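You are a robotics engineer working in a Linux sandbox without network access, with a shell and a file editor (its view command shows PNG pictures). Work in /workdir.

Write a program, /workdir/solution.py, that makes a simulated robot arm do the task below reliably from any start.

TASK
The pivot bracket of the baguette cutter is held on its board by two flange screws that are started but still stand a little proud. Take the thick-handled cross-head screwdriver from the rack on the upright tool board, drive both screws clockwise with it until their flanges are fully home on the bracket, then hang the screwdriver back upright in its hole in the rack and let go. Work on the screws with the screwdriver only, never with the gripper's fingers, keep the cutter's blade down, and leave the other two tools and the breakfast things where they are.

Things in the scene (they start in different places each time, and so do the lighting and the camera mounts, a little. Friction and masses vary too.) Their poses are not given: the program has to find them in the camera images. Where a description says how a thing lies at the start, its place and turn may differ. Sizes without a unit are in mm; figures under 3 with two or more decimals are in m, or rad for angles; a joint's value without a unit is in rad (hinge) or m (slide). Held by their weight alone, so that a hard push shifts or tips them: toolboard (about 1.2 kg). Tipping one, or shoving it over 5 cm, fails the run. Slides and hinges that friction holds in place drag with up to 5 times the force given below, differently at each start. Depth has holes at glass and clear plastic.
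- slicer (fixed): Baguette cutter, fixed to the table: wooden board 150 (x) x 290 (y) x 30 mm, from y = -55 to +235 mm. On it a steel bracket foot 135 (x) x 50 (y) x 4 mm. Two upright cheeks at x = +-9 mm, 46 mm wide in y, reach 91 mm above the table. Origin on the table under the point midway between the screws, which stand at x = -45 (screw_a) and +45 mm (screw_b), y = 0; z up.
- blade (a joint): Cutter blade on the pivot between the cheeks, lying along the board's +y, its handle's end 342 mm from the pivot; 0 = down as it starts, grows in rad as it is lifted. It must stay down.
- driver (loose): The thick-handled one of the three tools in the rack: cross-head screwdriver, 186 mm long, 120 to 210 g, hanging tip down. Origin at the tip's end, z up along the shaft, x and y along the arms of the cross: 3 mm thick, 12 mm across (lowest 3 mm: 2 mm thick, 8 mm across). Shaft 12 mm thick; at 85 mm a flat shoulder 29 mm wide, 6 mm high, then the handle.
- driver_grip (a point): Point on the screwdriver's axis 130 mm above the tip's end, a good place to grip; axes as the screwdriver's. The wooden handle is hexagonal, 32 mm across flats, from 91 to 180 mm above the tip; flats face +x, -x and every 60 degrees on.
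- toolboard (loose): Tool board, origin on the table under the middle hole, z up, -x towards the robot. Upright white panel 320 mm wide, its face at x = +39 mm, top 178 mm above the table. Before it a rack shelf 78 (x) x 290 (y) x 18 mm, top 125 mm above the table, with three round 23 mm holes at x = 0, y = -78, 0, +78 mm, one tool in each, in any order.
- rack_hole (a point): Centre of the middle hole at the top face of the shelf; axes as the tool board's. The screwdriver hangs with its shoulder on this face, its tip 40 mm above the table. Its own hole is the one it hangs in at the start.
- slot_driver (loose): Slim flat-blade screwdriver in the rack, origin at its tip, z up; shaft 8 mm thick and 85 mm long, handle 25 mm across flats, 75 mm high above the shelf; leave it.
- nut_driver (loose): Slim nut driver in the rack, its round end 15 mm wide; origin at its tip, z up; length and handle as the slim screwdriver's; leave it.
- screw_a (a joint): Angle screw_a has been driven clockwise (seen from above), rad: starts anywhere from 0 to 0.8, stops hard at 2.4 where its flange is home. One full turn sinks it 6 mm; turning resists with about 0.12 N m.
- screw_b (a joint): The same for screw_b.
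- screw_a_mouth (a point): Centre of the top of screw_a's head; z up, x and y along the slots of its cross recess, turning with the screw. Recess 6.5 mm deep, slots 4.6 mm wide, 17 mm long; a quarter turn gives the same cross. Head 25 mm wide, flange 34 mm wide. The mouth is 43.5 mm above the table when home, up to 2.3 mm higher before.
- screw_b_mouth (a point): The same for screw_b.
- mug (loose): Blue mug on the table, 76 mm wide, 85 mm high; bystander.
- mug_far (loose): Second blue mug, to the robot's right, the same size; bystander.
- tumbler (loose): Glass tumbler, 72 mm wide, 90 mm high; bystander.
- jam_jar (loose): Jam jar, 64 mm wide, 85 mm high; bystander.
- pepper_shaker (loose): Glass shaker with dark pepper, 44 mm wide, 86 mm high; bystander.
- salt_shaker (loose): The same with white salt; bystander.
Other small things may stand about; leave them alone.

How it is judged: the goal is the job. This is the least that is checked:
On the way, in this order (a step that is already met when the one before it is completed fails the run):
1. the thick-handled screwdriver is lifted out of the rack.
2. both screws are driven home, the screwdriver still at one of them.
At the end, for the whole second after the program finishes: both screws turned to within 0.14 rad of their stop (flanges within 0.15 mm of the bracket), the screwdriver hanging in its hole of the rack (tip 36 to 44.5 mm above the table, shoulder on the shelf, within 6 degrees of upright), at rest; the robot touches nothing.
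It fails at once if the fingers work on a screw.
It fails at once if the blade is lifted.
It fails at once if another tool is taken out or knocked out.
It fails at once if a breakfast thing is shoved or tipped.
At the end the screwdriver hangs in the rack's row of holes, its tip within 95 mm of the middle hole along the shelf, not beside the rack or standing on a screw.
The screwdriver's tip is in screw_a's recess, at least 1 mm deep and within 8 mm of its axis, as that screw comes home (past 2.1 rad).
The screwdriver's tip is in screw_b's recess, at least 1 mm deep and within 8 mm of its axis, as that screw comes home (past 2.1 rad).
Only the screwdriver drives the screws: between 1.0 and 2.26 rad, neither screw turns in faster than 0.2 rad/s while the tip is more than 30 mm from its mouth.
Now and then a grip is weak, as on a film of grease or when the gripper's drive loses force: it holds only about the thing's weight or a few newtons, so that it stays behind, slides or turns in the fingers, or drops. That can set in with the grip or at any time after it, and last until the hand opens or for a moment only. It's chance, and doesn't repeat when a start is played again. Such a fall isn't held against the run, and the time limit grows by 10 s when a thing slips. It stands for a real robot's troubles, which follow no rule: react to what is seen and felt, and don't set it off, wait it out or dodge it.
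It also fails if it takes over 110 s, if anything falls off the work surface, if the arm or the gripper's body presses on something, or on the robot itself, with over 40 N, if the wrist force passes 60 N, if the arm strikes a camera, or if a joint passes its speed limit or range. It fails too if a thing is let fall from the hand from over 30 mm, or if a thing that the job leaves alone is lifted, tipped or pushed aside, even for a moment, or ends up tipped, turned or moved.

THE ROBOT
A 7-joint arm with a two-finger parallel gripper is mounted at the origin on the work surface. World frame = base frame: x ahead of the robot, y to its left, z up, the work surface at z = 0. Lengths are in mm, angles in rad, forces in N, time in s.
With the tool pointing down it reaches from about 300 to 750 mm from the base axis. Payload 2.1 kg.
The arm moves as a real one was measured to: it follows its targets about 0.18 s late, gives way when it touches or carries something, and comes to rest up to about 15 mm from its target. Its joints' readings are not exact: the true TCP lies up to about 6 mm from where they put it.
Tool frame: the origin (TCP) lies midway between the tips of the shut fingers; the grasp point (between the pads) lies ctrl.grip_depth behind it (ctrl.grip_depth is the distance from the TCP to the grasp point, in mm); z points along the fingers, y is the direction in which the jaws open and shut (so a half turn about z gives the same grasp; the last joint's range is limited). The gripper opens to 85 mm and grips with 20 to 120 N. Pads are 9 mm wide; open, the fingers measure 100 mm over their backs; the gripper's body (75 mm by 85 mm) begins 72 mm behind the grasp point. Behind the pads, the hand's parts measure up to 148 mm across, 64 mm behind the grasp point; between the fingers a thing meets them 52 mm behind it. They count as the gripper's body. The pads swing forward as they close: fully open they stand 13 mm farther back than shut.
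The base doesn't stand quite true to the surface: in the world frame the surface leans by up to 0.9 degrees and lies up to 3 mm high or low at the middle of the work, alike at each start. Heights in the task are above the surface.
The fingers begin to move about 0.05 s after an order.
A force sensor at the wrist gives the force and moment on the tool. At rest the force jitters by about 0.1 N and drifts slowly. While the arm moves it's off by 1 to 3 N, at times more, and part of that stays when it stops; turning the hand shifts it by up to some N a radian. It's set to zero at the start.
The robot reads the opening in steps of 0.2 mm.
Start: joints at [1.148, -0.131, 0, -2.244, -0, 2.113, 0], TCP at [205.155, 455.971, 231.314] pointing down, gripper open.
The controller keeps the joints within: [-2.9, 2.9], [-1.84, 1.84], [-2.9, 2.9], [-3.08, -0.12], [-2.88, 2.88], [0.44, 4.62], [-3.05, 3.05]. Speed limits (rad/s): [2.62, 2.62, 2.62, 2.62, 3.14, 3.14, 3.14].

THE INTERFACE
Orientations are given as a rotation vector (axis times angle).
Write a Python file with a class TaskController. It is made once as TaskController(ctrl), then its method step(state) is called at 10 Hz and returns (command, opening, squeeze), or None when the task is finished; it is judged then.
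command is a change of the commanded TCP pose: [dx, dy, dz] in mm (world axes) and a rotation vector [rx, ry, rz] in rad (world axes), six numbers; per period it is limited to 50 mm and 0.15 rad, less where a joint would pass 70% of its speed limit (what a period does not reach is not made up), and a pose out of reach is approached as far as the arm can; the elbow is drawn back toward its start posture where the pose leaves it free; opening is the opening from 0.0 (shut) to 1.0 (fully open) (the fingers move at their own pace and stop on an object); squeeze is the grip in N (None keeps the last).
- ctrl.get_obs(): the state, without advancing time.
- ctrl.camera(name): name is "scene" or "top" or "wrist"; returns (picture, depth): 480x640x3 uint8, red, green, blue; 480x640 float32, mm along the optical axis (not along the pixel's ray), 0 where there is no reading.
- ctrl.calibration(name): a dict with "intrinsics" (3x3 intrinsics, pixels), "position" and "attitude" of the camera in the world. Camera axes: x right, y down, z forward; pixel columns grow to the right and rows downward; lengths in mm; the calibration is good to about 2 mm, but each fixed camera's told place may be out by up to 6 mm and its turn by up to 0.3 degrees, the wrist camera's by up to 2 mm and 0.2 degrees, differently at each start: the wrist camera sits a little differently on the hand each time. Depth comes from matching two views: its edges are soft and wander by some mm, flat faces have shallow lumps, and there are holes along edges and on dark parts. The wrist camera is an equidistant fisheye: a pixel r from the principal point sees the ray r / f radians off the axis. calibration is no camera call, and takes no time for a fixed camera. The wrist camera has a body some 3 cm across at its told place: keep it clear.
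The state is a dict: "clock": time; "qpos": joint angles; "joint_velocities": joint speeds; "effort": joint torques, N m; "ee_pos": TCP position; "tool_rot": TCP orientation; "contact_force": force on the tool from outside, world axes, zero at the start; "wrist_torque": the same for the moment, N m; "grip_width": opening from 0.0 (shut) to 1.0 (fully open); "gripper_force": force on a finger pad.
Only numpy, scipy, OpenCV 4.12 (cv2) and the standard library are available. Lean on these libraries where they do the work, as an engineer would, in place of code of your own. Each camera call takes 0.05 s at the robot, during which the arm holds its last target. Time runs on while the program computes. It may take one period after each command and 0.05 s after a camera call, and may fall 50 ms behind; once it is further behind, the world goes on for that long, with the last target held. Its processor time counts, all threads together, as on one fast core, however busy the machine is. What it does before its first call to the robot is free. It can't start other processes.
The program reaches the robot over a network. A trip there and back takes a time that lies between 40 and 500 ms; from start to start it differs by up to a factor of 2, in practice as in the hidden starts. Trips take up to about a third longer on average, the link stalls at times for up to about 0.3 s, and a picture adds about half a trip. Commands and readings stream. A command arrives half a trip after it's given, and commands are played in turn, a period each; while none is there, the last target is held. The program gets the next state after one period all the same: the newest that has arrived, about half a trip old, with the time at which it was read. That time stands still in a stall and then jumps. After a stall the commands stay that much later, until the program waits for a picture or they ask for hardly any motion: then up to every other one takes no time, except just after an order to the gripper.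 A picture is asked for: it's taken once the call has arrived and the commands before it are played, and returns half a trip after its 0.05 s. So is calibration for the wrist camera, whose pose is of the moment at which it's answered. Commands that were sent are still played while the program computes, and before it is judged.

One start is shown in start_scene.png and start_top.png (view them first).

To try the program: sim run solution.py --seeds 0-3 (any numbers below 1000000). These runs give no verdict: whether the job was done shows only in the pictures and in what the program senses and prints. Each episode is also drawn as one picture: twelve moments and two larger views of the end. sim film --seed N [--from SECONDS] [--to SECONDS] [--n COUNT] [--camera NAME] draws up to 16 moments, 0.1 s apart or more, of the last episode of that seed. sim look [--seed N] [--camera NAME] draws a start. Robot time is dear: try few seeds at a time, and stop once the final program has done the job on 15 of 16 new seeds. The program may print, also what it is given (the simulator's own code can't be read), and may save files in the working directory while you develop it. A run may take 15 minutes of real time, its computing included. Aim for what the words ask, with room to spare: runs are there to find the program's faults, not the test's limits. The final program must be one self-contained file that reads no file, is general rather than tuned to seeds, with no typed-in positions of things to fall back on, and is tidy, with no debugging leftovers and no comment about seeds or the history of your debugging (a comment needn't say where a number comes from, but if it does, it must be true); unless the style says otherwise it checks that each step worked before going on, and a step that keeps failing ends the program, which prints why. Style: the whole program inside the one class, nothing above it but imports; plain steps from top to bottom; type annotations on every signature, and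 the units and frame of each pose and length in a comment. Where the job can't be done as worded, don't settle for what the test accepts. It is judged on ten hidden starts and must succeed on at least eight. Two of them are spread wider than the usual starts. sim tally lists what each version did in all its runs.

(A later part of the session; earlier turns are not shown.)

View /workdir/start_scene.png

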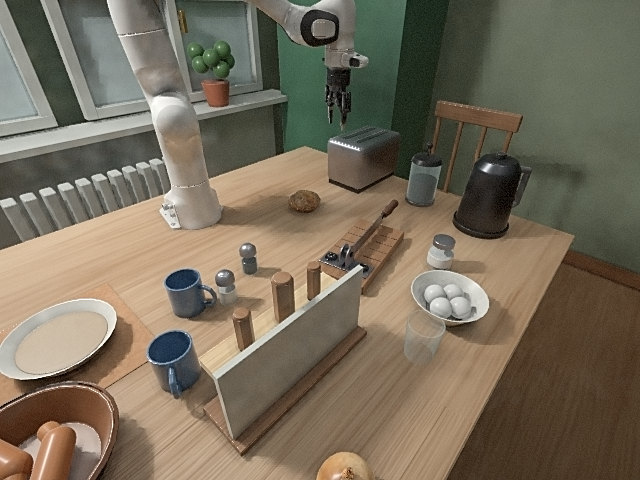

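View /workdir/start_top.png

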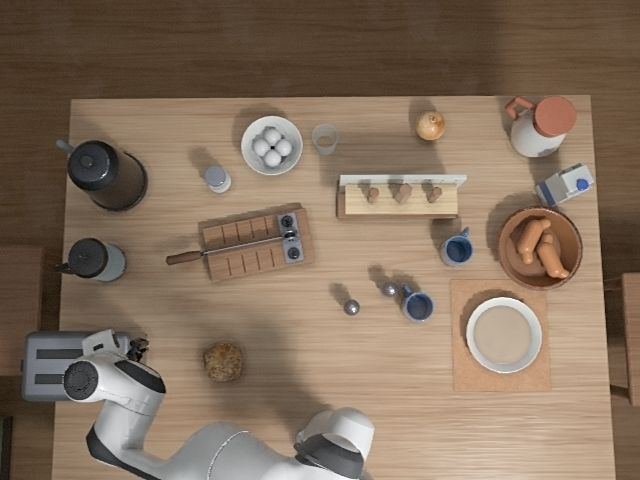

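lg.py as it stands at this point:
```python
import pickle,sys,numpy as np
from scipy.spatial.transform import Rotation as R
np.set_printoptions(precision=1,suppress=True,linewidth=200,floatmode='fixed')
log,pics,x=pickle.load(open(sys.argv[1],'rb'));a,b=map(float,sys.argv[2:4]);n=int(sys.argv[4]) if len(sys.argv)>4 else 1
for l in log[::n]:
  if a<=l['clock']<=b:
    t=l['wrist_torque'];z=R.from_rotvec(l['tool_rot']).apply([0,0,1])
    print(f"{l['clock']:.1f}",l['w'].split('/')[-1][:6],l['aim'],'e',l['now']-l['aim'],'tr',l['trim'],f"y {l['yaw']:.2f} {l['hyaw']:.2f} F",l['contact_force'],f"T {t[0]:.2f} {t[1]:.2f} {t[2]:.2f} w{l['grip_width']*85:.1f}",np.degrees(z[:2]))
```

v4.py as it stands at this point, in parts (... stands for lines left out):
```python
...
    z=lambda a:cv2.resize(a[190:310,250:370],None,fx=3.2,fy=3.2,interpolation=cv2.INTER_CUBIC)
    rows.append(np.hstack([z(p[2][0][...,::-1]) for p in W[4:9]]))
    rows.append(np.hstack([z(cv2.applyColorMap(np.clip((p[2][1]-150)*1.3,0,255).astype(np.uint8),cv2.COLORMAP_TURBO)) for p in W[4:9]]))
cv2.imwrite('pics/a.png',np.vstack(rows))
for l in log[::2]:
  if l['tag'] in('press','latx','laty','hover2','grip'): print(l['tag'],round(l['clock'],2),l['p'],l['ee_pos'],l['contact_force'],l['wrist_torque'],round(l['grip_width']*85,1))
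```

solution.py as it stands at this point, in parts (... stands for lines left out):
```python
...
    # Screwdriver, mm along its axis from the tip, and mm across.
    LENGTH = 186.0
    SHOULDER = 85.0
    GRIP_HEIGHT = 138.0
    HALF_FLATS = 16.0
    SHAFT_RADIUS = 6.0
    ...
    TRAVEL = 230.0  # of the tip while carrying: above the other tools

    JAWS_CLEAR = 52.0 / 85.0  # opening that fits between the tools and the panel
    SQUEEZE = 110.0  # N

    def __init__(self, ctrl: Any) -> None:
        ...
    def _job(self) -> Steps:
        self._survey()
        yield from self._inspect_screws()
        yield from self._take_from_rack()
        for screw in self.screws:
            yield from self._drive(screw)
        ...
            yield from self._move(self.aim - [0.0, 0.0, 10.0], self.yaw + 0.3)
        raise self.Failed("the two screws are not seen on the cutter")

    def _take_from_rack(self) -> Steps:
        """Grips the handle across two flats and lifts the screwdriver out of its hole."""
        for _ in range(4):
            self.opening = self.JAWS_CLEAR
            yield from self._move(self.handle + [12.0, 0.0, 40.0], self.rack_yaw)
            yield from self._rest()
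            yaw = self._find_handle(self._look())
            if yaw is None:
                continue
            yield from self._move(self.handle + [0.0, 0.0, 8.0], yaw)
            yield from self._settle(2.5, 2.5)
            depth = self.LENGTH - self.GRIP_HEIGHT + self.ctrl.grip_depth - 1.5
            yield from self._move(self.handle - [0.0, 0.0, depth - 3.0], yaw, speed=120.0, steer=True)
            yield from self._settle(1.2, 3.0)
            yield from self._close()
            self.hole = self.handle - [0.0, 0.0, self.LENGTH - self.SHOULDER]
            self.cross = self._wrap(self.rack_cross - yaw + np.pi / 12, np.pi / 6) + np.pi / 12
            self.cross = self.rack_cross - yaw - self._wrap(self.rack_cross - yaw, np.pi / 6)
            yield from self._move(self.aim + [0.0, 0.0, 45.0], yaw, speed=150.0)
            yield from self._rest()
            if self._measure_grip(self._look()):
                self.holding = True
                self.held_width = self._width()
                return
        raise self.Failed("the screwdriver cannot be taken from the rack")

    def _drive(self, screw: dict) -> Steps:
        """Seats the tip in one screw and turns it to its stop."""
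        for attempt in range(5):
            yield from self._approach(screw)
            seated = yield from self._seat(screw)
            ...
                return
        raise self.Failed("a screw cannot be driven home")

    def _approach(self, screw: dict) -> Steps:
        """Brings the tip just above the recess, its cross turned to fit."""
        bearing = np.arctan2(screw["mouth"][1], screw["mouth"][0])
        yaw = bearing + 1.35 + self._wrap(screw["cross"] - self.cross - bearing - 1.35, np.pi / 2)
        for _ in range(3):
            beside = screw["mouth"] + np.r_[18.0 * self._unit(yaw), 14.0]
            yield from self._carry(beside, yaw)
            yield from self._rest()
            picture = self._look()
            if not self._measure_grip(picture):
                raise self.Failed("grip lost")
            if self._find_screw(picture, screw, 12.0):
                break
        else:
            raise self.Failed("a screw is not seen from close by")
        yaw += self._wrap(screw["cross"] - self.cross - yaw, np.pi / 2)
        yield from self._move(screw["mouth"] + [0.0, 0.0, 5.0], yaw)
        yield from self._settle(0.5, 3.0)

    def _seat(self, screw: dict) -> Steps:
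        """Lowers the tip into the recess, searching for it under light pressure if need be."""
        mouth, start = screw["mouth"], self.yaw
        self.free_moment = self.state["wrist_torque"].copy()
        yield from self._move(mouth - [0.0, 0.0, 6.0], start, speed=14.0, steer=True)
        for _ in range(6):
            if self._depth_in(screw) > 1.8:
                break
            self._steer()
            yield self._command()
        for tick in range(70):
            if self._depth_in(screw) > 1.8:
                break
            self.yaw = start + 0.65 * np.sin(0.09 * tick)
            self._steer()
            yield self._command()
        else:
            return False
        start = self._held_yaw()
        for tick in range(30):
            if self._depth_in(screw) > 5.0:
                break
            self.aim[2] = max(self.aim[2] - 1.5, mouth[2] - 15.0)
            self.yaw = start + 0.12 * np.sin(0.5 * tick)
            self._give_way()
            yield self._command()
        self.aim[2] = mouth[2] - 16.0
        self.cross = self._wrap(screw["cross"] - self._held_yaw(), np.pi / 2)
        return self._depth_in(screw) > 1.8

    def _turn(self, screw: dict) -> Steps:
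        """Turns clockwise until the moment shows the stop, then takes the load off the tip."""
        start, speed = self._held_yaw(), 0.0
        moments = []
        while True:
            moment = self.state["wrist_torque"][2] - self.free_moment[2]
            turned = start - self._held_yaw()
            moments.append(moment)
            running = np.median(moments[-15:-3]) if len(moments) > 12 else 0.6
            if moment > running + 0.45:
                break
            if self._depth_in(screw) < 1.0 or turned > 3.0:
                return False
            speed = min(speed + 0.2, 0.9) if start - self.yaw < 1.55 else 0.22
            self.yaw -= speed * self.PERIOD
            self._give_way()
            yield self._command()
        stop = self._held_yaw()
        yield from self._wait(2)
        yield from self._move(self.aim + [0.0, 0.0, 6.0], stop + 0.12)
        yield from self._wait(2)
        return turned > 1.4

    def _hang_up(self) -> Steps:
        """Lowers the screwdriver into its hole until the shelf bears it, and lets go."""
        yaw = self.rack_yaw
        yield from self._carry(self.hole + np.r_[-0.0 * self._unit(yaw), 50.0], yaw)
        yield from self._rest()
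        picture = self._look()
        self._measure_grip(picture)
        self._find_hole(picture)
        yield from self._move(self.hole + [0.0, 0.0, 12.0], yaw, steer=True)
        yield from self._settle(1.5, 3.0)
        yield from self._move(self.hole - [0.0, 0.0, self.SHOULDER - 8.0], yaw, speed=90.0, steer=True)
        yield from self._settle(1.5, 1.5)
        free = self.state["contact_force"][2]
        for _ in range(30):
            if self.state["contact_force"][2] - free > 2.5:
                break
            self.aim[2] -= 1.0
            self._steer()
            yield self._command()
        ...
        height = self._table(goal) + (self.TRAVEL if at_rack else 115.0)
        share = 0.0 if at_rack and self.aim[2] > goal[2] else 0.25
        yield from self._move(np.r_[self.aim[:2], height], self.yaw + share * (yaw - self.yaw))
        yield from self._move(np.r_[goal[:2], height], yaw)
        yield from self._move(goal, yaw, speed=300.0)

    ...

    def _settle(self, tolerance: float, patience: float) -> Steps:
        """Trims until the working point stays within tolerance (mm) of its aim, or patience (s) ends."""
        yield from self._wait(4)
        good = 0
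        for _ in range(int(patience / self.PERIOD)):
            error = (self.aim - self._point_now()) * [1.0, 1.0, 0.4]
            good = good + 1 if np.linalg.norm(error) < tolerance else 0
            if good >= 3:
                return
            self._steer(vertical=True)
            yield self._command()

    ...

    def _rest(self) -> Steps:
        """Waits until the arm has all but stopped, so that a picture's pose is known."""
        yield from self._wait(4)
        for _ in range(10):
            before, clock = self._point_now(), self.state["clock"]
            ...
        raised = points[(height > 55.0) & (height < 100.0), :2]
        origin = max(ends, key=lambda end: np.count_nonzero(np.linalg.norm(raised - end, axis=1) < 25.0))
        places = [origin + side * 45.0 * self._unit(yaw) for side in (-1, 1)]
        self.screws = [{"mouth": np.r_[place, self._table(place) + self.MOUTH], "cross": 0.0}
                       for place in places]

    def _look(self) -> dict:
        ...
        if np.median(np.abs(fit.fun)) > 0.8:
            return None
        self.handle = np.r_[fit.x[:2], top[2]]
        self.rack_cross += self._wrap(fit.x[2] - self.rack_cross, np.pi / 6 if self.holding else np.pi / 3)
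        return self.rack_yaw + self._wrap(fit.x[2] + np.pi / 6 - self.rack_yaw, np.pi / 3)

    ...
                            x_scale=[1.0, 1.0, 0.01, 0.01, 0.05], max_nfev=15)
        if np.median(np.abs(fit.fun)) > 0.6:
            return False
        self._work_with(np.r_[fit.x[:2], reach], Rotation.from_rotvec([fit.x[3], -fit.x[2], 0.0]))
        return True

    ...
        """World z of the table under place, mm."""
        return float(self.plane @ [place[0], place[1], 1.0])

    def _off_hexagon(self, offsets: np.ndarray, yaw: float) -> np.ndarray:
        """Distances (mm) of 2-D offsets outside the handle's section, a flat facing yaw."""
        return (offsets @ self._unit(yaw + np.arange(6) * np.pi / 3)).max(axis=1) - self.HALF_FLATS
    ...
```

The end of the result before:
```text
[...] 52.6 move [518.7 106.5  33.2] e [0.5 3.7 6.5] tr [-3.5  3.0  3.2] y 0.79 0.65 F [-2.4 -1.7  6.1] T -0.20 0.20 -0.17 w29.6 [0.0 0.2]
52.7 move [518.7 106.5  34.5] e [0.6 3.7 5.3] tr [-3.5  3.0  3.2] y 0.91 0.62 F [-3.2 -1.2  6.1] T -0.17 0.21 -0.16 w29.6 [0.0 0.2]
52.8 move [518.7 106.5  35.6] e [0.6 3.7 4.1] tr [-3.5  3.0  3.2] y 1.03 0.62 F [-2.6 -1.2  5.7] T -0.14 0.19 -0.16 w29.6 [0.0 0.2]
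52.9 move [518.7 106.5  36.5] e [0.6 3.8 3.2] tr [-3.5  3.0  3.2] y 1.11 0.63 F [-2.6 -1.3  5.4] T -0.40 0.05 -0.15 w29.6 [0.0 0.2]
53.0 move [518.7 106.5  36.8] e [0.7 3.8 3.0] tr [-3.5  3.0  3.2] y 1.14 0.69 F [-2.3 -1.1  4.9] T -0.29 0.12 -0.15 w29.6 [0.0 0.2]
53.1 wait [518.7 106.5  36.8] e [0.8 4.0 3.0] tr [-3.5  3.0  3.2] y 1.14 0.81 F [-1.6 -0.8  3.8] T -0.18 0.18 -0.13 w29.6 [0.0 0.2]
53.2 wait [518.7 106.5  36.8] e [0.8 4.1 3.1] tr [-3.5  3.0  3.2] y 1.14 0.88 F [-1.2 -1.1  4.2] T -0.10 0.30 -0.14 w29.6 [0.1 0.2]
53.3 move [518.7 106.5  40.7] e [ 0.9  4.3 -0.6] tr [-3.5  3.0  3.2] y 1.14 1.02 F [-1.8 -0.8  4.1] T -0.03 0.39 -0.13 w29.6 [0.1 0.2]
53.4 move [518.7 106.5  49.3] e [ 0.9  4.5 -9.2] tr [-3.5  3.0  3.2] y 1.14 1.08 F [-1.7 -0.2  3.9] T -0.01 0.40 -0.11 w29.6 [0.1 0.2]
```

```bash
cd /workdir; cat > ed.py <<'E'
import re
def sub(name,new,path='solution.py'):
    s=open(path).read()
    m=re.search(r'    def %s\(.*?(?=\n    def |\n    # ---|\n    @|\Z)'%name,s,re.S); assert m,name
    open(path,'w').write(s[:m.start()]+new.strip('\n')+('\n' if new.strip() else '')+s[m.end():])
def rep(a,b,path='solution.py'):
    s=open(path).read(); assert s.count(a)==1,(s.count(a),a); open(path,'w').write(s.replace(a,b))
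E
cat > e1.py <<'E'
from ed import *
rep("DELAY = 5 ","DELAY = 6 ");rep("SQUEEZE = 110.0","SQUEEZE = 120.0")
rep("GRIP_HEIGHT = 138.0","CAP_DEPTH = 66.0  # of the handle's top behind the TCP when gripped")
sub('_take_from_rack','''
    def _take_from_rack(self) -> Steps:
        """Grips the handle across two flats and lifts the screwdriver out of its hole."""
        for _ in range(4):
            self.opening = self.JAWS_CLEAR
            yield from self._move(self.handle + [12.0, 0.0, 40.0], self.rack_yaw - 0.2)
            yield from self._rest()
            yaw = self._find_handle(self._look())
            if yaw is None:
                continue
            self._retrim()
            yield from self._move(self.handle + [0.0, 0.0, 5.0], yaw)
            yield from self._settle(3.0, 2.0)
            yield from self._move(self.handle - [0.0, 0.0, self.CAP_DEPTH - 8.0], yaw, speed=120.0, steer=True)
            yield from self._rest()
            self._find_handle(self._look())
            yield from self._move(self.handle - [0.0, 0.0, self.CAP_DEPTH], yaw, steer=True)
            yield from self._settle(1.3, 3.0)
            yield from self._close()
            self.hole = self.handle - [0.0, 0.0, self.LENGTH - self.SHOULDER]
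            self.cross = np.pi / 6 + np.pi / 3 * round((self.rack_cross - yaw - np.pi / 6) / (np.pi / 3))
            yield from self._move(self.aim + [0.0, 0.0, 45.0], yaw, speed=150.0)
            yield from self._wait(2)
            if self._measure_grip(self._look()):
                self.holding = True
                self.held_width = self._width()
                return
        raise self.Failed("the screwdriver cannot be taken from the rack")
''')
sub('_approach','''
    def _approach(self, screw: dict) -> Steps:
        """Brings the tip just above the recess, its cross turned to fit."""
        bearing = np.arctan2(screw["mouth"][1], screw["mouth"][0])
        yaw = bearing + 1.35 + self._wrap(screw["cross"] - self.cross - bearing - 1.35, np.pi / 2)
        for attempt in range(3):
            beside = screw["mouth"] + np.r_[(22.0 + 5.0 * attempt) * self._along_cutter(yaw), 14.0]
            yield from self._carry(beside, yaw)
            yield from self._rest()
            picture = self._look()
            if not self._measure_grip(picture):
                raise self.Failed("grip lost")
            if self._find_screw(picture, screw, 12.0):
                break
        else:
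            raise self.Failed("a screw is not seen from close by")
        self._retrim()
        yaw += self._wrap(screw["cross"] - self.cross - yaw, np.pi / 2)
        yield from self._move(screw["mouth"] + [0.0, 0.0, 4.0], yaw)
        yield from self._wait(self.DELAY)
        self._retrim()
''')
sub('_seat','''
    def _seat(self, screw: dict) -> Steps:
        """Presses the tip lightly on the head and slides it across until it drops into the recess.

        The arm sticks over several mm along its reach but hardly across it, so each pass runs
        along the reach on a line that is held by steering. Later passes try lines to either
        side, and the other two ways in which the cross may lie to the handle's flats.
        """
        mouth, fitted_yaw, cross = screw["mouth"], self.yaw, self.cross
        outward = mouth[:2] / np.linalg.norm(mouth[:2])
        across = np.array([-outward[1], outward[0]])
        self.free_moment = self.state["wrist_torque"].copy()
        yield from self._move(mouth - [0.0, 0.0, 8.0], fitted_yaw, speed=16.0)
        kick = 0.0
        for line, flats in ((0.0, 0), (1.3, 0), (-1.3, 0), (0.0, 1), (0.0, -1)):
            self.cross = cross + flats * np.pi / 3
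            yaw = fitted_yaw + flats * np.pi / 6
            self.aim[:2] = mouth[:2] + line * across
            if flats:
                yield from self._move(self.aim, yaw)
            sense = np.sign((mouth - self._point_now())[:2] @ outward)
            self.trim[:2] += sense * kick * outward
            for tick in range(45):
                if self._depth_in(screw) > 2.8:
                    return (yield from self._press_in(screw, yaw))
                if sense * (self._point_now() - mouth)[:2] @ outward > 2.5:
                    break
                self.trim[:2] += sense * 0.55 * outward
                self.yaw = yaw + 0.09 * np.sin(0.8 * tick)
                self._steer(np.r_[across, 0.0][None])
                yield self._command()
            kick = 9.0
        self.cross = cross
        return False

    def _press_in(self, screw: dict, yaw: float) -> Steps:
        """Rocks the tip about yaw under more pressure until its wider part is in as well."""
        for tick in range(20):
            if tick > 2 and self._depth_in(screw) > 5.8:
                break
            self.aim[2] = max(self.aim[2] - 2.5, screw["mouth"][2] - 18.0)
            self.yaw = yaw + 0.14 * np.sin(0.5 * tick)
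            self._give_way()
            yield self._command()
        return self._depth_in(screw) > 2.8
''')
sub('_turn','''
    def _turn(self, screw: dict) -> Steps:
        """Turns clockwise until the moment shows the stop, then takes the load off the tip."""
        start, before, speed = self._held_yaw(), screw["turned"], 0.0
        moments = deque([0.0], maxlen=2)
        home = False
        while not home:
            moments.append(self.state["wrist_torque"][2] - self.free_moment[2])
            swept = start - self._held_yaw()
            screw["turned"] = before + max(swept - 0.15, 0.0)
            if swept > 0.6 and screw["turned"] < 1.45:
                screw["drag"].append(moments[-1])
            drag = max(np.median(screw["drag"] or [0.0]), 0.1)
            home = screw["turned"] > 1.45 and min(moments) > drag + 0.18
            if self._depth_in(screw) < 2.0 or swept > 3.2:
                break
            speed = min(speed + 0.3, 0.9) if before + start - self.yaw < 1.7 else 0.26
            self.yaw -= speed * self.PERIOD
            self._give_way()
            yield self._command()
        self.yaw = self._held_yaw()
        for tick in range(30):
            if tick >= self.DELAY and self.state["wrist_torque"][2] - self.free_moment[2] < 0.08:
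                break
            self.yaw += 0.2 * self.PERIOD
            self._give_way()
            yield self._command()
        return home
''')
sub('_steer','''
    def _retrim(self) -> None:
        """Takes the resting arm's whole error into the trim."""
        self.trim = np.clip(self.trim + self.aim - self._point_now(), -20.0, 20.0)
        self.recent_trims.extend([self.trim.copy()] * self.DELAY)

    def _steer(self, axes: np.ndarray) -> None:
        """One period of trimming the working point onto its aim along the given unit rows."""
        error = axes @ (self.aim - self._point_now())
        pending = axes @ (self.trim - self.recent_trims[0])
        change = np.clip(0.4 * (error - pending) + 0.15 * np.clip(error, -1.0, 1.0), -2.0, 2.0)
        self.trim = np.clip(self.trim + change @ axes, -25.0, 25.0)
''')
rep('''            if steer:
                self._steer()''','''            if steer:
                self._steer(self.LEVEL)''')
rep('''            self.aim[2] -= 1.0
            self._steer()''','''            self.aim[2] -= 1.0''')
rep("self._steer(vertical=True)","self._steer(np.eye(3))")
rep("at yaw 0\n","at yaw 0\n    LEVEL = np.eye(3)[:2]  # the two horizontal axes\n")
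rep('''        yield from self._wait(4)
        good = 0''','''        yield from self._wait(self.DELAY - 1)
        good = 0''')
rep('''        yield from self._move(np.r_[goal[:2], height], yaw)''','''        self.trim[:2] = 0.0
        yield from self._move(np.r_[goal[:2], height], yaw)''')
rep('''"cross": 0.0}
                       for place in places]''','''"cross": 0.0,
                        "turned": 0.0, "drag": []} for place in places]''')
rep("np.pi / 6 if self.holding else np.pi / 3","np.pi / 3")
rep("Rotation.from_rotvec([fit.x[3], -fit.x[2], 0.0]))","Rotation.from_rotvec([fit.x[3], -fit.x[2], 0.0]) * self._spin(self._wrap(fit.x[4], np.pi / 3)))")
rep('''    def _off_hexagon''','''    def _along_cutter(self, yaw: float) -> np.ndarray:
        """The unit vector along the cutter's blade, in the sense nearer to yaw."""
        x, y = (self.screws[1]["mouth"] - self.screws[0]["mouth"])[:2]
        along = np.array([-y, x]) / np.hypot(x, y)
        return along if along @ self._unit(yaw) > 0 else -along

    def _off_hexagon''')
rep('''        self._find_hole(picture)
        yield from self._move(self.hole + [0.0, 0.0, 12.0], yaw, steer=True)
        yield from self._settle(1.5, 3.0)''','''        self._find_hole(picture)
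        self._retrim()
        yield from self._move(self.hole + [0.0, 0.0, 10.0], yaw)
        yield from self._settle(2.0, 3.0)''')
rep("np.r_[-0.0 * self._unit(yaw), 50.0]","np.r_[6.0 * self._unit(yaw), 55.0]")
E
python3 e1.py; cat solution.py hooks.py > dev.py; sim run dev.py --seeds 4-6
```

```text
seed 4: ran (53.29 s, 0.39 s of it while the program computed)
  peaks (forces smoothed over 0.04 s; joint_speed as a share of its limit): {'wrist_N': 10.75, 'joint_speed': 0.5}
  printed:
    0.0 inspect_screws err [-0.03  0.02 -1.24] w 85.0 gf 0 q7 -0.00
       screw True [448.8  117.83  45.93] [ 9.75 -5.75  4.64] 10.1
       screw True [535.81 143.14  46.72] [10.25 -5.25  5.74] 74.1
    3.2 take_from_rack err [-9.15  3.21 -4.02] w 85.0 gf 0 q7 0.03
       handle 0.3690203902217418 [ 699.23 -142.28  229.76] rack yaw 2.4 -8.9
       handle 0.3754488984890292 [ 699.8  -141.08  229.81] rack yaw 2.4 -8.5
    10.2 take_from_rack/close err [-0.46 -0.19  0.89] w 52.1 gf 0 q7 -0.58
    10.6 take_from_rack err [ 0.14  0.07 -3.61] w 29.6 gf 119 q7 -0.58
       grip True [ -0.12   3.11 120.91] [-0.87 -0.1  -1.03]
    11.6 drive/approach err [  4.25   1.   -12.23] w 29.4 gf 118 q7 -0.58
       grip True [  0.1    2.5  120.82] [-0.68 -0.05 -0.44]
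       screw True [448.55 119.83  46.66] [-0.25  2.    0.73] 8.6
    17.1 drive/seat/seat err [-3.44  0.6   4.  ] w 29.4 gf 118 q7 -1.98
    18.3 drive/seat/seat/press_in err [1.1  0.36 6.01] w 29.4 gf 118 q7 -1.98
       seat True [ 1.48  0.32 -6.87] cross -30.0
    18.6 drive/turn/turn err [1.46 0.43 8.63] w 29.4 gf 118 q7 -1.98
       turn True 2.13 tz med/max [0.16 0.54] at [ 1.79 -0.24 -7.66] [-1.43  0.42 -9.13] wmax 29.4
    24.7 drive err [17.91 -1.53  1.6 ] w 29.4 gf 119 q7 0.16
    25.1 drive/approach err [ 17.98  -1.58 -29.1 ] w 29.4 gf 119 q7 0.09
       grip True [  0.1    2.84 120.86] [-0.79 -0.02 -1.13]
       screw True [535.31 145.64  47.41] [-0.5   2.5   0.69] 73.0
    29.4 drive/seat/seat err [-4.   -0.57  3.28] w 29.4 gf 118 q7 -1.51
    30.7 drive/seat/seat/press_in err [0.11 0.66 6.15] w 29.4 gf 119 q7 -1.51
       seat True [ 0.19  0.16 -7.62] cross -30.0
    31.0 drive/turn/turn err [0.44 0.46 7.88] w 29.4 gf 119 q7 -1.51
       turn True 2.55 tz med/max [0.13 0.55] at [ 0.78 -0.3  -7.71] [-1.91  1.4  -9.54] wmax 29.4
    38.8 drive err [15.84  1.31  1.19] w 29.4 gf 119 q7 1.05
    39.2 hang_up err [ 15.7    1.24 -30.22] w 29.4 gf 119 q7 0.98
       grip True [ -0.06   3.58 120.92] [-1.05 -0.07 -0.41]
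       hole True [-1.52 -2.85  1.21]
       handle -0.07454358719927068 [ 699.1  -145.37  229.92] rack yaw 2.4 -34.3
    Done: both screws are home and the screwdriver hangs in its hole.
    data/r_22681_8465.pkl
seed 5: ran (54.99 s, 0.33 s of it while the program computed)
  peaks (forces smoothed over 0.04 s; joint_speed as a share of its limit): {'wrist_N': 12.64, 'joint_speed': 0.41}
  printed:
    0.0 inspect_screws err [-0.01  0.02 -0.92] w 85.0 gf 0 q7 -0.00
       screw True [458.3    3.58  46.04] [ 9.25 -5.   -3.17] 18.6
       screw True [544.31  30.89  45.94] [ 8.75 -2.5  -2.9 ] 35.2
    4.0 take_from_rack err [-9.89  6.72 -3.51] w 85.0 gf 0 q7 0.05
       handle -0.5566645821345054 [ 604.94 -153.08  229.  ] rack yaw -4.3 -1.9
       handle 0.4449995263377037 [ 604.91 -151.15  229.24] rack yaw -4.3 -4.5
    10.8 take_from_rack/close err [-0.5  -0.35  0.59] w 52.1 gf 0 q7 0.26
    11.4 take_from_rack err [ 0.14 -0.01 -4.22] w 29.8 gf 117 q7 0.27
       grip True [  4.26   1.61 120.16] [-0.5   1.79  4.04]
    12.5 drive/approach err [  4.32   0.87 -14.61] w 29.6 gf 117 q7 0.27
       grip True [  4.66   1.63 120.13] [-0.56  1.94  3.86]
       screw True [459.05   2.83  46.93] [ 0.75 -0.75  0.9 ] 20.1
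    18.4 drive/seat/seat err [-5.04  2.61  2.73] w 29.6 gf 117 q7 -1.41
    19.6 drive/seat/seat/press_in err [1.18 1.34 7.33] w 29.6 gf 117 q7 -1.42
       seat True [ 1.17  0.33 -6.92] cross 30.0
    20.3 drive/turn/turn err [ 3.26  0.37 11.08] w 29.6 gf 119 q7 -1.46
       turn True 2.44 tz med/max [0.08 0.49] at [ 1.12  0.02 -6.88] [ 0.07  2.21 -8.55] wmax 29.6
    27.4 drive err [17.45 -8.89  4.26] w 29.6 gf 118 q7 0.93
    27.9 drive/approach err [ 17.42  -8.73 -26.73] w 29.6 gf 118 q7 0.86
       grip True [  4.61   1.53 120.13] [-0.52  1.9   4.03]
       screw True [545.06  31.39  47.09] [0.75 0.5  1.14] 34.9
    33.5 drive/seat/seat err [-6.1  -0.8   2.77] w 29.6 gf 118 q7 -1.60
    34.8 drive/seat/seat/press_in err [1.46 0.01 7.12] w 29.6 gf 118 q7 -1.60
       seat True [ 1.05 -0.   -6.65] cross 30.0
    35.5 drive/turn/turn err [ 3.22  0.23 11.35] w 29.6 gf 119 q7 -1.68
       turn True 1.93 tz med/max [0.16 0.6 ] at [ 1.31 -0.59 -7.17] [-0.23  1.95 -8.36] wmax 29.6
    41.5 drive err [20.17 -3.33  4.47] w 29.6 gf 119 q7 0.21
    41.9 hang_up err [ 19.86  -3.45 -29.32] w 29.6 gf 119 q7 0.14
       grip True [  4.36   1.82 120.18] [-0.61  1.81  3.33]
       hole True [-1.59 -4.73  0.35]
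       handle -0.20717204984030857 [ 604.59 -156.41  229.15] rack yaw -4.3 18.1
    Done: both screws are home and the screwdriver hangs in its hole.
    data/r_22685_8464.pkl
seed 6: ran (54.69 s, 0.33 s of it while the program computed)
  peaks (forces smoothed over 0.04 s; joint_speed as a share of its limit): {'wrist_N': 7.36, 'joint_speed': 0.42}
  printed:
    0.0 inspect_screws err [-0.02  0.02 -1.01] w 85.0 gf 0 q7 -0.00
       screw True [468.2   69.36  48.04] [ 6.   -0.75  1.77] 18.7
       screw True [556.73  84.07  48.58] [ 6.5  -4.75  2.64] 25.4
    3.9 take_from_rack err [-5.59  5.03 -4.58] w 85.0 gf 0 q7 0.02
       handle 0.4137210543130564 [ 584.29 -288.01  232.52] rack yaw -4.8 -6.3
       handle 0.3925735674706933 [ 584.38 -286.62  232.93] rack yaw -4.8 -7.5
    10.9 take_from_rack/close err [-0.5  -0.03  1.43] w 52.1 gf 0 q7 -0.89
    11.5 take_from_rack err [ 0.37 -0.05 -3.68] w 29.4 gf 118 q7 -0.89
       grip True [ -1.2    1.74 120.8 ] [-0.73 -0.52  0.83]
    12.6 drive/approach err [  4.32   0.18 -13.29] w 29.4 gf 118 q7 -0.89
       grip True [ -1.19   1.9  120.79] [-0.77 -0.54  0.64]
       screw True [467.2   70.61  49.48] [-1.    1.25  1.44] 20.5
    17.9 drive/seat/seat err [-2.67 -1.82  4.12] w 29.4 gf 118 q7 -0.77
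    19.2 drive/seat/seat/press_in err [1.2  1.32 7.34] w 29.4 gf 118 q7 -0.77
       seat True [ 1.29  1.01 -6.09] cross -30.0
    19.5 drive/turn/turn err [1.39 1.22 9.41] w 29.4 gf 119 q7 -0.77
       turn True 1.99 tz med/max [0.32 0.56] at [ 1.41  0.54 -7.22] [-0.76  0.38 -8.96] wmax 29.4
    27.9 drive err [13.35  1.48  1.79] w 29.4 gf 119 q7 1.26
    28.3 drive/approach err [ 13.35   1.45 -27.75] w 29.4 gf 119 q7 1.18
       grip True [ -0.92   1.56 120.82] [-0.63 -0.45  0.47]
       screw True [556.23  85.82  49.08] [-0.5   1.75  0.5 ] 26.3
    33.2 drive/seat/seat err [-2.8  -0.22  4.55] w 29.4 gf 119 q7 -0.80
    34.4 drive/seat/seat/press_in err [1.   1.33 6.4 ] w 29.4 gf 119 q7 -0.80
       seat True [ 1.09  1.02 -6.76] cross -30.0
    34.7 drive/turn/turn err [1.26 1.4  8.74] w 29.4 gf 119 q7 -0.80
       turn True 1.36 tz med/max [0.22 0.56] at [ 1.33  0.86 -6.89] [ 0.35 -0.37 -8.17] wmax 29.4
    40.7 drive err [12.72  8.25  2.55] w 29.4 gf 120 q7 0.55
    41.1 hang_up err [ 12.72   8.26 -29.03] w 29.4 gf 120 q7 0.48
       grip True [ -1.15   1.79 120.84] [-0.77 -0.52  0.14]
       hole True [ 0.26 -4.32  0.29]
       handle -0.16514187841701833 [ 586.16 -293.02  232.86] rack yaw -4.8 20.5
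    Done: both screws are home and the screwdriver hangs in its hole.
    data/r_22683_8468.pkl
seed 4 drawn, picture: /workdir/pics/film_15_4.png
seed 5 drawn, picture: /workdir/pics/film_15_5.png
seed 6 drawn, picture: /workdir/pics/film_15_6.png
3 run
```

View /workdir/pics/film_15_6.png

```bash
cd /workdir; cat > tq.py <<'E'
import pickle,sys,numpy as np,cv2
rows=[]
for f in sys.argv[1:]:
    log=pickle.load(open(f,'rb'))[0];segs=[];prev=False
    for l in log:
        t='turn' in l['w']
        if t and not prev: segs.append([])
        if t or (segs and len([x for x in segs[-1] if 'turn' not in x['w']])<10 and l['clock']-segs[-1][-1]['clock']<.6): segs[-1].append(l)
        prev=t
    row=[]
    for s in (segs+[None]*3)[:3]:
        im=np.full((260,560,3),255,np.uint8)
        for v in np.arange(-.2,1.01,.2): cv2.line(im,(0,int(210-v*200)),(560,int(210-v*200)),(200,200,200) if abs(v)>.01 else (0,0,0))
        for v in np.arange(0,3.3,.5): cv2.line(im,(int(20+v*160),0),(int(20+v*160),260),(200,200,200))
        if s:
            p=np.array([[20+(s[0]['hyaw']-l['hyaw'])*160,210-l['wrist_torque'][2]*200] for l in s]).astype(np.int32)
            cv2.polylines(im,[p],False,(200,0,0))
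            for q,l in zip(p,s): cv2.circle(im,tuple(q.tolist()),2,(0,0,255) if 'turn' in l['w'] else (0,180,0),-1)
        cv2.putText(im,f[5:],(30,20),0,.5,(0,0,0));row.append(im)
    rows.append(np.hstack(row))
cv2.imwrite('pics/a.png',np.vstack(rows))
E
python3 tq.py data/r_2268*; python3 lg.py data/r_22683_8468.pkl 34 41.5 2; python3 lg.py data/r_22685_8464.pkl 47 55 2
```

View /workdir/pics/a.png

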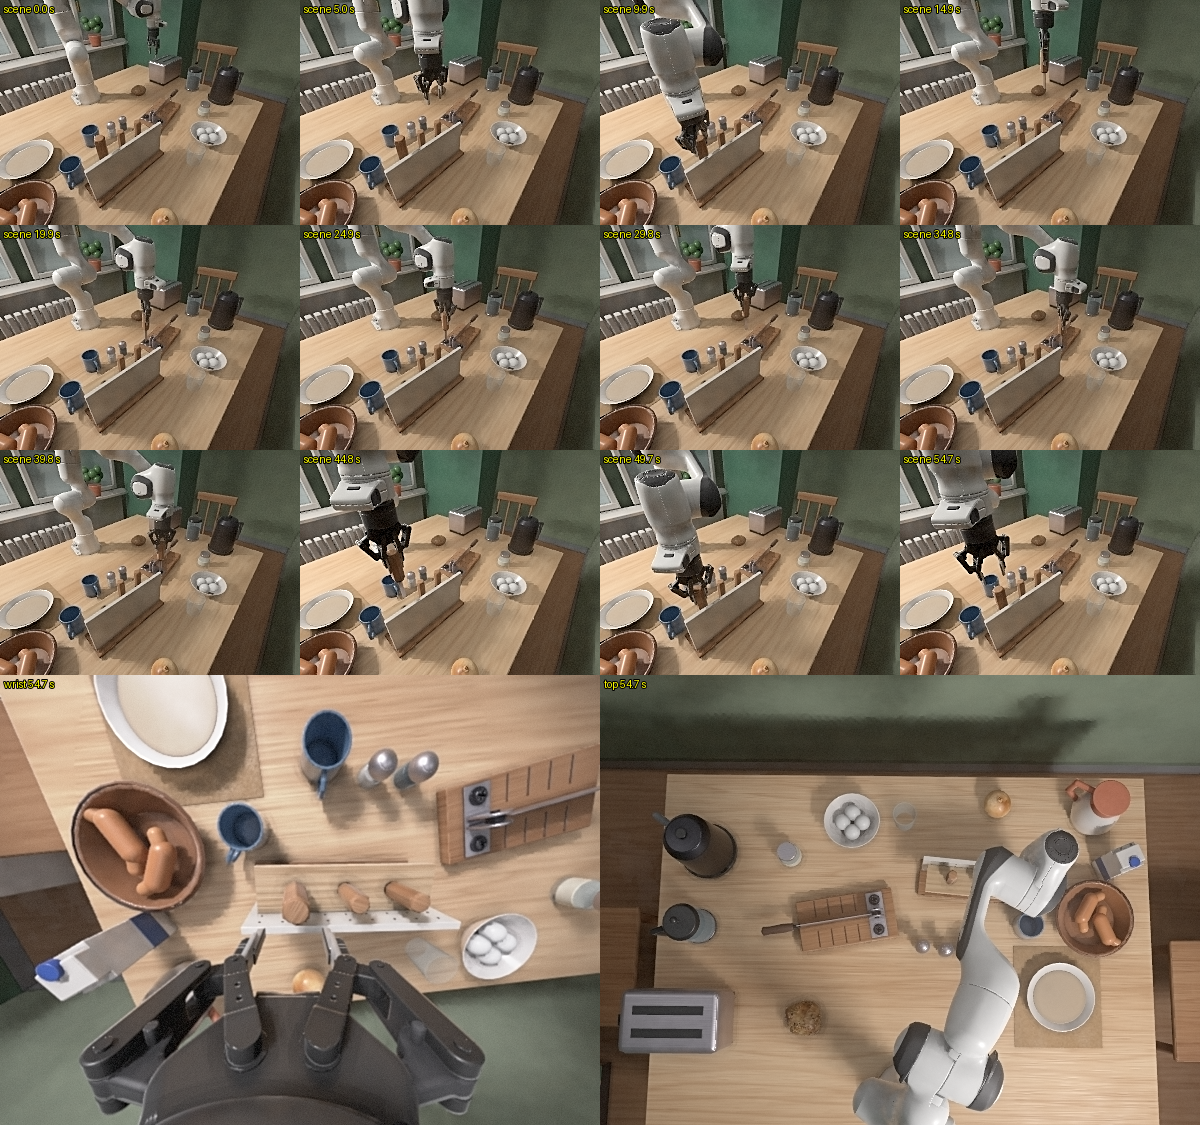

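```text
34.2 move [556.2  85.8  41.3] e [0.3 1.0 5.9] tr [8.1 3.6 3.0] y 0.98 0.94 F [ 0.8 -0.2 -1.1] T -0.03 -0.06 0.04 w29.4 [-1.0 -0.1]
34.4 press_ [556.3  85.7  38.6] e [1.0 1.3 6.4] tr [8.1 3.6 3.0] y 0.98 0.94 F [ 0.9 -0.3 -1.0] T -0.24 -0.07 0.03 w29.4 [-1.0 -0.1]
34.6 press_ [556.2  85.5  33.6] e [1.0 1.2 9.2] tr [8.1 3.6 3.0] y 1.10 0.94 F [ 0.4 -0.5 -1.5] T -0.12 -0.02 0.02 w29.4 [-1.0 -0.1]
34.8 turn [555.9  85.3  33.6] e [1.5 1.5 8.7] tr [8.1 3.6 3.0] y 1.01 0.94 F [-0.4 -0.9  0.7] T -0.16 0.24 0.01 w29.4 [-1.0 -0.1]
35.0 turn [555.2  85.1  33.6] e [2.4 1.8 8.6] tr [8.1 3.6 3.0] y 0.83 1.02 F [-1.2 -0.3  3.5] T -0.17 0.63 0.00 w29.4 [-1.0 -0.0]
35.2 turn [554.2  85.0  33.6] e [3.4 1.8 8.6] tr [8.1 3.6 3.0] y 0.65 1.02 F [-1.2 -0.2  3.9] T -0.12 0.61 0.02 w29.4 [-1.0  0.0]
35.4 turn [553.3  84.8  33.6] e [4.5 1.8 8.6] tr [8.1 3.6 3.0] y 0.47 0.92 F [-0.9 -0.6  4.4] T -0.18 0.73 0.05 w29.4 [-1.0  0.1]
35.6 turn [552.1  84.4  33.6] e [5.4 1.9 8.5] tr [8.1 3.6 3.0] y 0.29 0.73 F [-0.4 -1.7  5.0] T -0.20 0.83 0.19 w29.4 [-1.0  0.1]
35.8 turn [550.7  84.2  33.6] e [6.8 1.8 8.3] tr [8.1 3.6 3.0] y 0.11 0.54 F [-0.9 -1.4  5.9] T -0.06 0.98 0.20 w29.4 [-0.9  0.1]
36.0 turn [549.4  84.2  33.6] e [8.1 1.8 8.1] tr [8.1 3.6 3.0] y -0.07 0.36 F [-0.7 -2.2  6.0] T -0.09 0.90 0.22 w29.4 [-0.8  0.1]
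36.2 turn [548.3  84.0  33.6] e [9.1 1.9 8.0] tr [8.1 3.6 3.0] y -0.25 0.19 F [ 0.1 -3.1  6.5] T -0.15 0.76 0.24 w29.4 [-0.6  0.1]
36.4 turn [547.4  83.7  33.6] e [9.8 2.1 7.8] tr [8.1 3.6 3.0] y -0.43 0.01 F [ 0.6 -4.1  5.9] T -0.25 0.60 0.29 w29.4 [-0.3  0.0]
36.4 turn [546.6  83.3  33.6] e [10.7  2.5  7.8] tr [8.1 3.6 3.0] y -0.61 -0.01 F [ 0.9 -4.2  5.3] T -0.25 0.59 0.29 w29.4 [-0.3  0.0]
36.8 turn [546.0  82.9  33.6] e [10.9  2.9  7.5] tr [8.1 3.6 3.0] y -0.79 -0.31 F [ 0.7 -5.2  5.6] T -0.26 0.39 0.31 w29.4 [0.0 0.0]
37.0 turn [545.5  82.4  33.6] e [11.3  3.4  7.4] tr [8.1 3.6 3.0] y -0.84 -0.44 F [ 0.6 -6.3  5.6] T -0.41 0.34 0.36 w29.4 [0.1 0.0]
37.2 turn [545.1  81.8  33.6] e [11.4  4.2  7.4] tr [8.1 3.6 3.0] y -0.89 -0.62 F [ 0.9 -6.7  5.3] T -0.50 0.23 0.42 w29.4 [ 0.2 -0.0]
37.4 turn [544.8  81.0  33.6] e [11.6  5.0  7.4] tr [8.1 3.6 3.0] y -0.95 -0.76 F [ 1.0 -7.7  4.8] T -0.59 0.14 0.48 w29.4 [ 0.2 -0.0]
37.6 turn [544.6  80.3  33.6] e [11.8  5.8  7.4] tr [8.1 3.6 3.0] y -1.00 -0.84 F [ 0.5 -7.1  5.2] T -0.53 0.12 0.51 w29.4 [ 0.3 -0.0]
37.8 turn [544.4  79.6  33.6] e [11.8  6.5  7.3] tr [8.1 3.6 3.0] y -0.82 -0.89 F [ 0.9 -7.9  4.8] T -0.55 0.05 0.54 w29.4 [ 0.3 -0.0]
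38.0 turn [544.3  78.8  33.6] e [11.8  7.3  7.3] tr [8.1 3.6 3.0] y -0.78 -0.95 F [ 0.6 -7.8  5.5] T -0.58 0.00 0.56 w29.4 [0.4 0.0]
38.2 turn [544.3  78.1  33.6] e [12.0  7.9  7.3] tr [8.1 3.6 3.0] y -0.74 -0.96 F [ 0.5 -7.5  5.2] T -0.46 0.03 0.46 w29.4 [ 0.4 -0.0]
38.4 turn [544.2  77.8  33.6] e [12.1  8.2  7.3] tr [8.1 3.6 3.0] y -0.70 -0.87 F [ 0.8 -7.1  5.5] T -0.25 0.03 0.34 w29.4 [0.4 0.0]
38.6 turn [544.1  77.5  33.6] e [12.2  8.4  7.3] tr [8.1 3.6 3.0] y -0.66 -0.83 F [ 0.8 -6.5  4.8] T -0.14 0.01 0.27 w29.4 [0.5 0.0]
38.8 turn [544.1  77.4  33.6] e [12.2  8.4  7.3] tr [8.1 3.6 3.0] y -0.62 -0.79 F [ 1.2 -6.3  4.8] T -0.08 -0.02 0.23 w29.4 [0.5 0.1]
39.0 turn [544.1  77.3  33.6] e [12.4  8.4  7.3] tr [8.1 3.6 3.0] y -0.58 -0.76 F [ 1.1 -6.0  5.0] T -0.05 -0.01 0.22 w29.4 [0.5 0.1]
39.2 turn [544.1  77.3  33.6] e [12.5  8.3  7.3] tr [8.1 3.6 3.0] y -0.54 -0.71 F [ 1.1 -6.1  4.8] T -0.06 -0.06 0.24 w29.4 [0.5 0.2]
39.4 turn [544.1  77.2  33.6] e [12.5  8.2  7.3] tr [8.1 3.6 3.0] y -0.50 -0.67 F [ 1.3 -5.8  4.8] T -0.06 -0.06 0.22 w29.4 [0.5 0.2]
39.6 turn [544.1  77.1  33.6] e [12.6  8.2  7.3] tr [8.1 3.6 3.0] y -0.46 -0.63 F [ 1.1 -5.9  4.7] T -0.07 -0.06 0.21 w29.4 [0.5 0.2]
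39.8 turn [544.1  77.0  33.6] e [12.5  8.3  7.3] tr [8.1 3.6 3.0] y -0.42 -0.59 F [ 1.6 -5.4  4.7] T -0.02 -0.04 0.22 w29.4 [0.5 0.3]
40.0 turn [544.1  77.1  33.6] e [12.5  8.4  7.3] tr [8.1 3.6 3.0] y -0.38 -0.55 F [ 1.9 -5.4  4.9] T 0.03 0.00 0.20 w29.4 [0.5 0.3]
40.2 turn [544.0  77.2  33.6] e [12.5  8.4  7.3] tr [8.1 3.6 3.0] y -0.34 -0.51 F [ 1.2 -5.0  5.4] T 0.09 0.04 0.19 w29.4 [0.5 0.3]
40.4 turn [543.9  77.3  33.6] e [12.6  8.4  7.3] tr [8.1 3.6 3.0] y -0.30 -0.48 F [ 1.3 -4.8  4.5] T 0.09 0.04 0.17 w29.4 [0.5 0.3]
40.6 turn [543.8  77.4  33.6] e [12.7  8.3  7.3] tr [8.1 3.6 3.0] y -0.26 -0.43 F [ 1.7 -4.4  4.9] T 0.12 0.04 0.09 w29.4 [0.5 0.4]
40.8 move [543.8  77.4  48.8] e [12.7  8.3 -7.9] tr [8.1 3.6 3.0] y -0.26 -0.40 F [ 1.5 -4.5  4.5] T 0.14 0.05 0.04 w29.4 [0.5 0.4]
41.0 move [543.8  77.4  64.1] e [ 12.7   8.3 -23.2] tr [8.1 3.6 3.0] y -0.26 -0.36 F [ 2.1 -4.6  4.8] T 0.13 0.03 -0.01 w29.4 [0.5 0.4]
41.2 move [543.8  77.4  85.7] e [ 12.8   8.3 -44.7] tr [8.1 3.6 3.0] y -0.25 -0.33 F [ 2.1 -4.3  1.0] T 0.10 -0.06 0.01 w29.4 [0.5 0.4]
41.4 move [543.8  77.4 135.5] e [ 12.6   8.4 -93.9] tr [8.1 3.6 3.0] y -0.24 -0.32 F [ 3.4 -4.5 -6.6] T 0.03 -0.57 0.01 w29.4 [0.5 0.4]
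47.2 move [ 603.3 -155.9  123.3] e [ 0.2  1.2 15.6] tr [ 5.1 -3.7  6.5] y -0.08 -0.16 F [ 3.4 -1.2 -1.6] T -0.08 -0.31 -0.09 w29.6 [-2.7  0.8]
47.4 move [ 603.3 -155.9  108.0] e [ 0.5  1.2 31.0] tr [ 5.1 -4.0  6.5] y -0.08 -0.16 F [ 3.5 -0.9 -1.3] T -0.07 -0.30 -0.10 w29.6 [-2.7  0.8]
47.5 move [ 603.3 -155.9   90.7] e [ 1.1  0.8 45.8] tr [ 4.4 -4.1  6.5] y -0.08 -0.16 F [ 3.5 -0.8 -0.8] T -0.07 -0.31 -0.10 w29.6 [-2.5  0.8]
47.8 move [ 603.3 -155.9   74.1] e [ 0.3  0.5 49.3] tr [ 4.5 -4.2  6.5] y -0.08 -0.16 F [ 3.9 -1.2 -1.2] T -0.04 -0.31 -0.11 w29.6 [-2.4  0.8]
48.0 move [ 603.3 -155.9   60.6] e [ 0.0  0.4 47.4] tr [ 4.8 -4.4  6.5] y -0.08 -0.16 F [ 3.4 -1.1 -1.2] T -0.07 -0.30 -0.10 w29.6 [-2.4  0.8]
48.2 move [ 603.3 -155.9   52.7] e [-0.5  0.4 35.7] tr [ 5.0 -4.6  6.5] y -0.08 -0.16 F [ 2.8 -1.6 -1.5] T -0.09 -0.28 -0.09 w29.6 [-2.5  0.8]
48.4 wait [ 603.3 -155.9   51.6] e [-0.7  0.3 22.1] tr [ 5.1 -4.6  6.5] y -0.08 -0.16 F [ 3.4 -1.5 -1.6] T -0.06 -0.29 -0.10 w29.6 [-2.5  0.8]
48.6 wait [ 603.3 -155.9   51.6] e [-0.8  0.3  9.0] tr [ 5.1 -4.6  6.5] y -0.08 -0.16 F [ 3.2 -1.1 -1.1] T -0.07 -0.28 -0.08 w29.6 [-2.5  0.9]
48.8 wait [ 603.3 -155.9   51.6] e [-0.9  0.4  3.5] tr [ 5.1 -4.6  6.5] y -0.08 -0.16 F [ 3.2 -1.6 -1.8] T -0.07 -0.29 -0.09 w29.6 [-2.6  0.9]
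49.0 settle [ 603.3 -155.9   51.6] e [-0.7  0.6  3.1] tr [ 5.8 -5.0  4.3] y -0.08 -0.16 F [ 3.0 -1.6 -1.3] T -0.09 -0.29 -0.09 w29.6 [-2.6  0.9]
49.2 settle [ 603.3 -155.9   51.6] e [-0.6  0.7  3.1] tr [ 5.9 -5.4  3.5] y -0.08 -0.16 F [ 3.0 -1.4 -1.1] T -0.09 -0.30 -0.08 w29.6 [-2.5  0.9]
49.4 settle [ 603.3 -155.9   51.6] e [-0.3  0.8  3.1] tr [ 5.8 -5.5  3.2] y -0.08 -0.16 F [ 3.1 -1.6 -1.4] T -0.10 -0.28 -0.07 w29.6 [-2.5  1.0]
49.5 hang_u [ 603.3 -155.9   50.6] e [-0.1  0.6  3.5] tr [ 5.8 -5.6  2.7] y -0.08 -0.16 F [ 3.0 -1.8 -1.6] T -0.11 -0.28 -0.08 w29.6 [-2.5  1.0]
49.8 hang_u [ 603.3 -155.9   48.6] e [0.1 0.4 4.4] tr [ 5.8 -5.6  2.7] y -0.08 -0.16 F [ 2.8 -1.6 -1.1] T -0.09 -0.26 -0.07 w29.6 [-2.5  1.0]
49.9 hang_u [ 603.3 -155.9   46.6] e [0.1 0.3 6.0] tr [ 5.8 -5.6  2.7] y -0.08 -0.16 F [ 3.1 -1.8 -0.8] T -0.07 -0.26 -0.08 w29.6 [-2.5  1.0]
50.2 hang_u [ 603.3 -155.9   44.6] e [0.1 0.4 6.4] tr [ 5.8 -5.6  2.7] y -0.08 -0.16 F [ 2.9 -1.7 -1.3] T -0.09 -0.27 -0.08 w29.6 [-2.5  1.1]
50.4 hang_u [ 603.3 -155.9   42.6] e [0.1 0.5 6.1] tr [ 5.8 -5.6  2.7] y -0.08 -0.16 F [ 3.2 -1.1 -1.1] T -0.07 -0.29 -0.09 w29.6 [-2.5  1.1]
50.5 hang_u [ 603.3 -155.9   40.6] e [0.2 0.6 6.3] tr [ 5.8 -5.6  2.7] y -0.08 -0.16 F [ 3.7 -1.3 -1.4] T -0.07 -0.30 -0.10 w29.6 [-2.5  1.1]
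50.7 hang_u [ 603.3 -155.9   38.6] e [0.2 0.6 6.5] tr [ 5.8 -5.6  2.7] y -0.08 -0.16 F [ 3.6 -1.0 -1.8] T -0.09 -0.31 -0.10 w29.6 [-2.5  1.1]
51.0 wait [ 603.3 -155.9   38.6] e [0.5 0.6 5.3] tr [ 5.8 -5.6  2.7] y -0.08 -0.16 F [ 2.8 -1.3 -0.3] T -0.07 -0.17 -0.10 w29.6 [-2.4  1.1]
51.1 wait [ 603.3 -155.9   38.6] e [0.5 0.7 5.2] tr [ 5.8 -5.6  2.7] y -0.08 -0.16 F [ 2.7 -1.1  0.8] T -0.04 -0.05 -0.09 w29.6 [-2.4  1.1]
51.3 wait [ 603.3 -155.9   38.6] e [1.2 0.5 4.1] tr [ 5.8 -5.6  2.7] y -0.08 -0.16 F [ 3.0 -1.1 -0.1] T -0.08 -0.27 -0.10 w49.3 [-2.3  1.1]
51.6 move [ 602.7 -155.4  167.4] e [ 2.6  0.2 -5.1] tr [ 5.8 -5.6  2.7] y -0.08 -0.11 F [ 3.1 -0.9 -0.2] T -0.07 -0.27 -0.10 w51.9 [-2.3  1.1]
51.8 move [ 602.7 -155.4  188.7] e [  2.6   0.2 -26.4] tr [ 5.8 -5.6  2.7] y -0.08 -0.11 F [ 3.2 -1.2 -0.5] T -0.07 -0.28 -0.10 w51.9 [-2.3  1.1]
52.0 move [ 602.7 -155.4  216.4] e [  2.6   0.2 -54.1] tr [ 5.8 -5.6  2.7] y -0.08 -0.11 F [ 3.4 -1.0 -0.2] T -0.07 -0.27 -0.09 w51.9 [-2.3  1.1]
52.1 move [ 602.7 -155.4  244.0] e [  3.4  -0.1 -79.0] tr [ 5.8 -5.6  2.7] y -0.08 -0.11 F [ 2.7 -1.6 -0.6] T -0.06 -0.23 -0.08 w51.9 [-2.0  1.1]
52.4 move [ 602.7 -155.4  265.3] e [  6.9  -1.0 -78.1] tr [ 5.8 -5.6  2.7] y -0.08 -0.11 F [ 3.6 -1.3 -0.3] T -0.08 -0.22 -0.07 w51.9 [-0.8  0.8]
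52.6 move [ 602.7 -155.4  273.9] e [  6.7  -1.0 -54.2] tr [ 5.8 -5.6  2.7] y -0.08 -0.11 F [ 2.1 -1.0 -0.7] T -0.06 -0.20 -0.08 w51.9 [-0.2  0.7]
52.8 wait [ 602.7 -155.4  273.9] e [  6.2  -0.6 -26.0] tr [ 5.8 -5.6  2.7] y -0.08 -0.12 F [ 2.7 -1.0  0.5] T -0.06 -0.19 -0.09 w51.9 [0.3 0.6]
53.0 wait [ 602.7 -155.4  273.9] e [  6.1  -0.4 -10.0] tr [ 5.8 -5.6  2.7] y -0.08 -0.13 F [ 3.3 -1.3  0.1] T -0.07 -0.20 -0.08 w51.9 [0.6 0.6]
```

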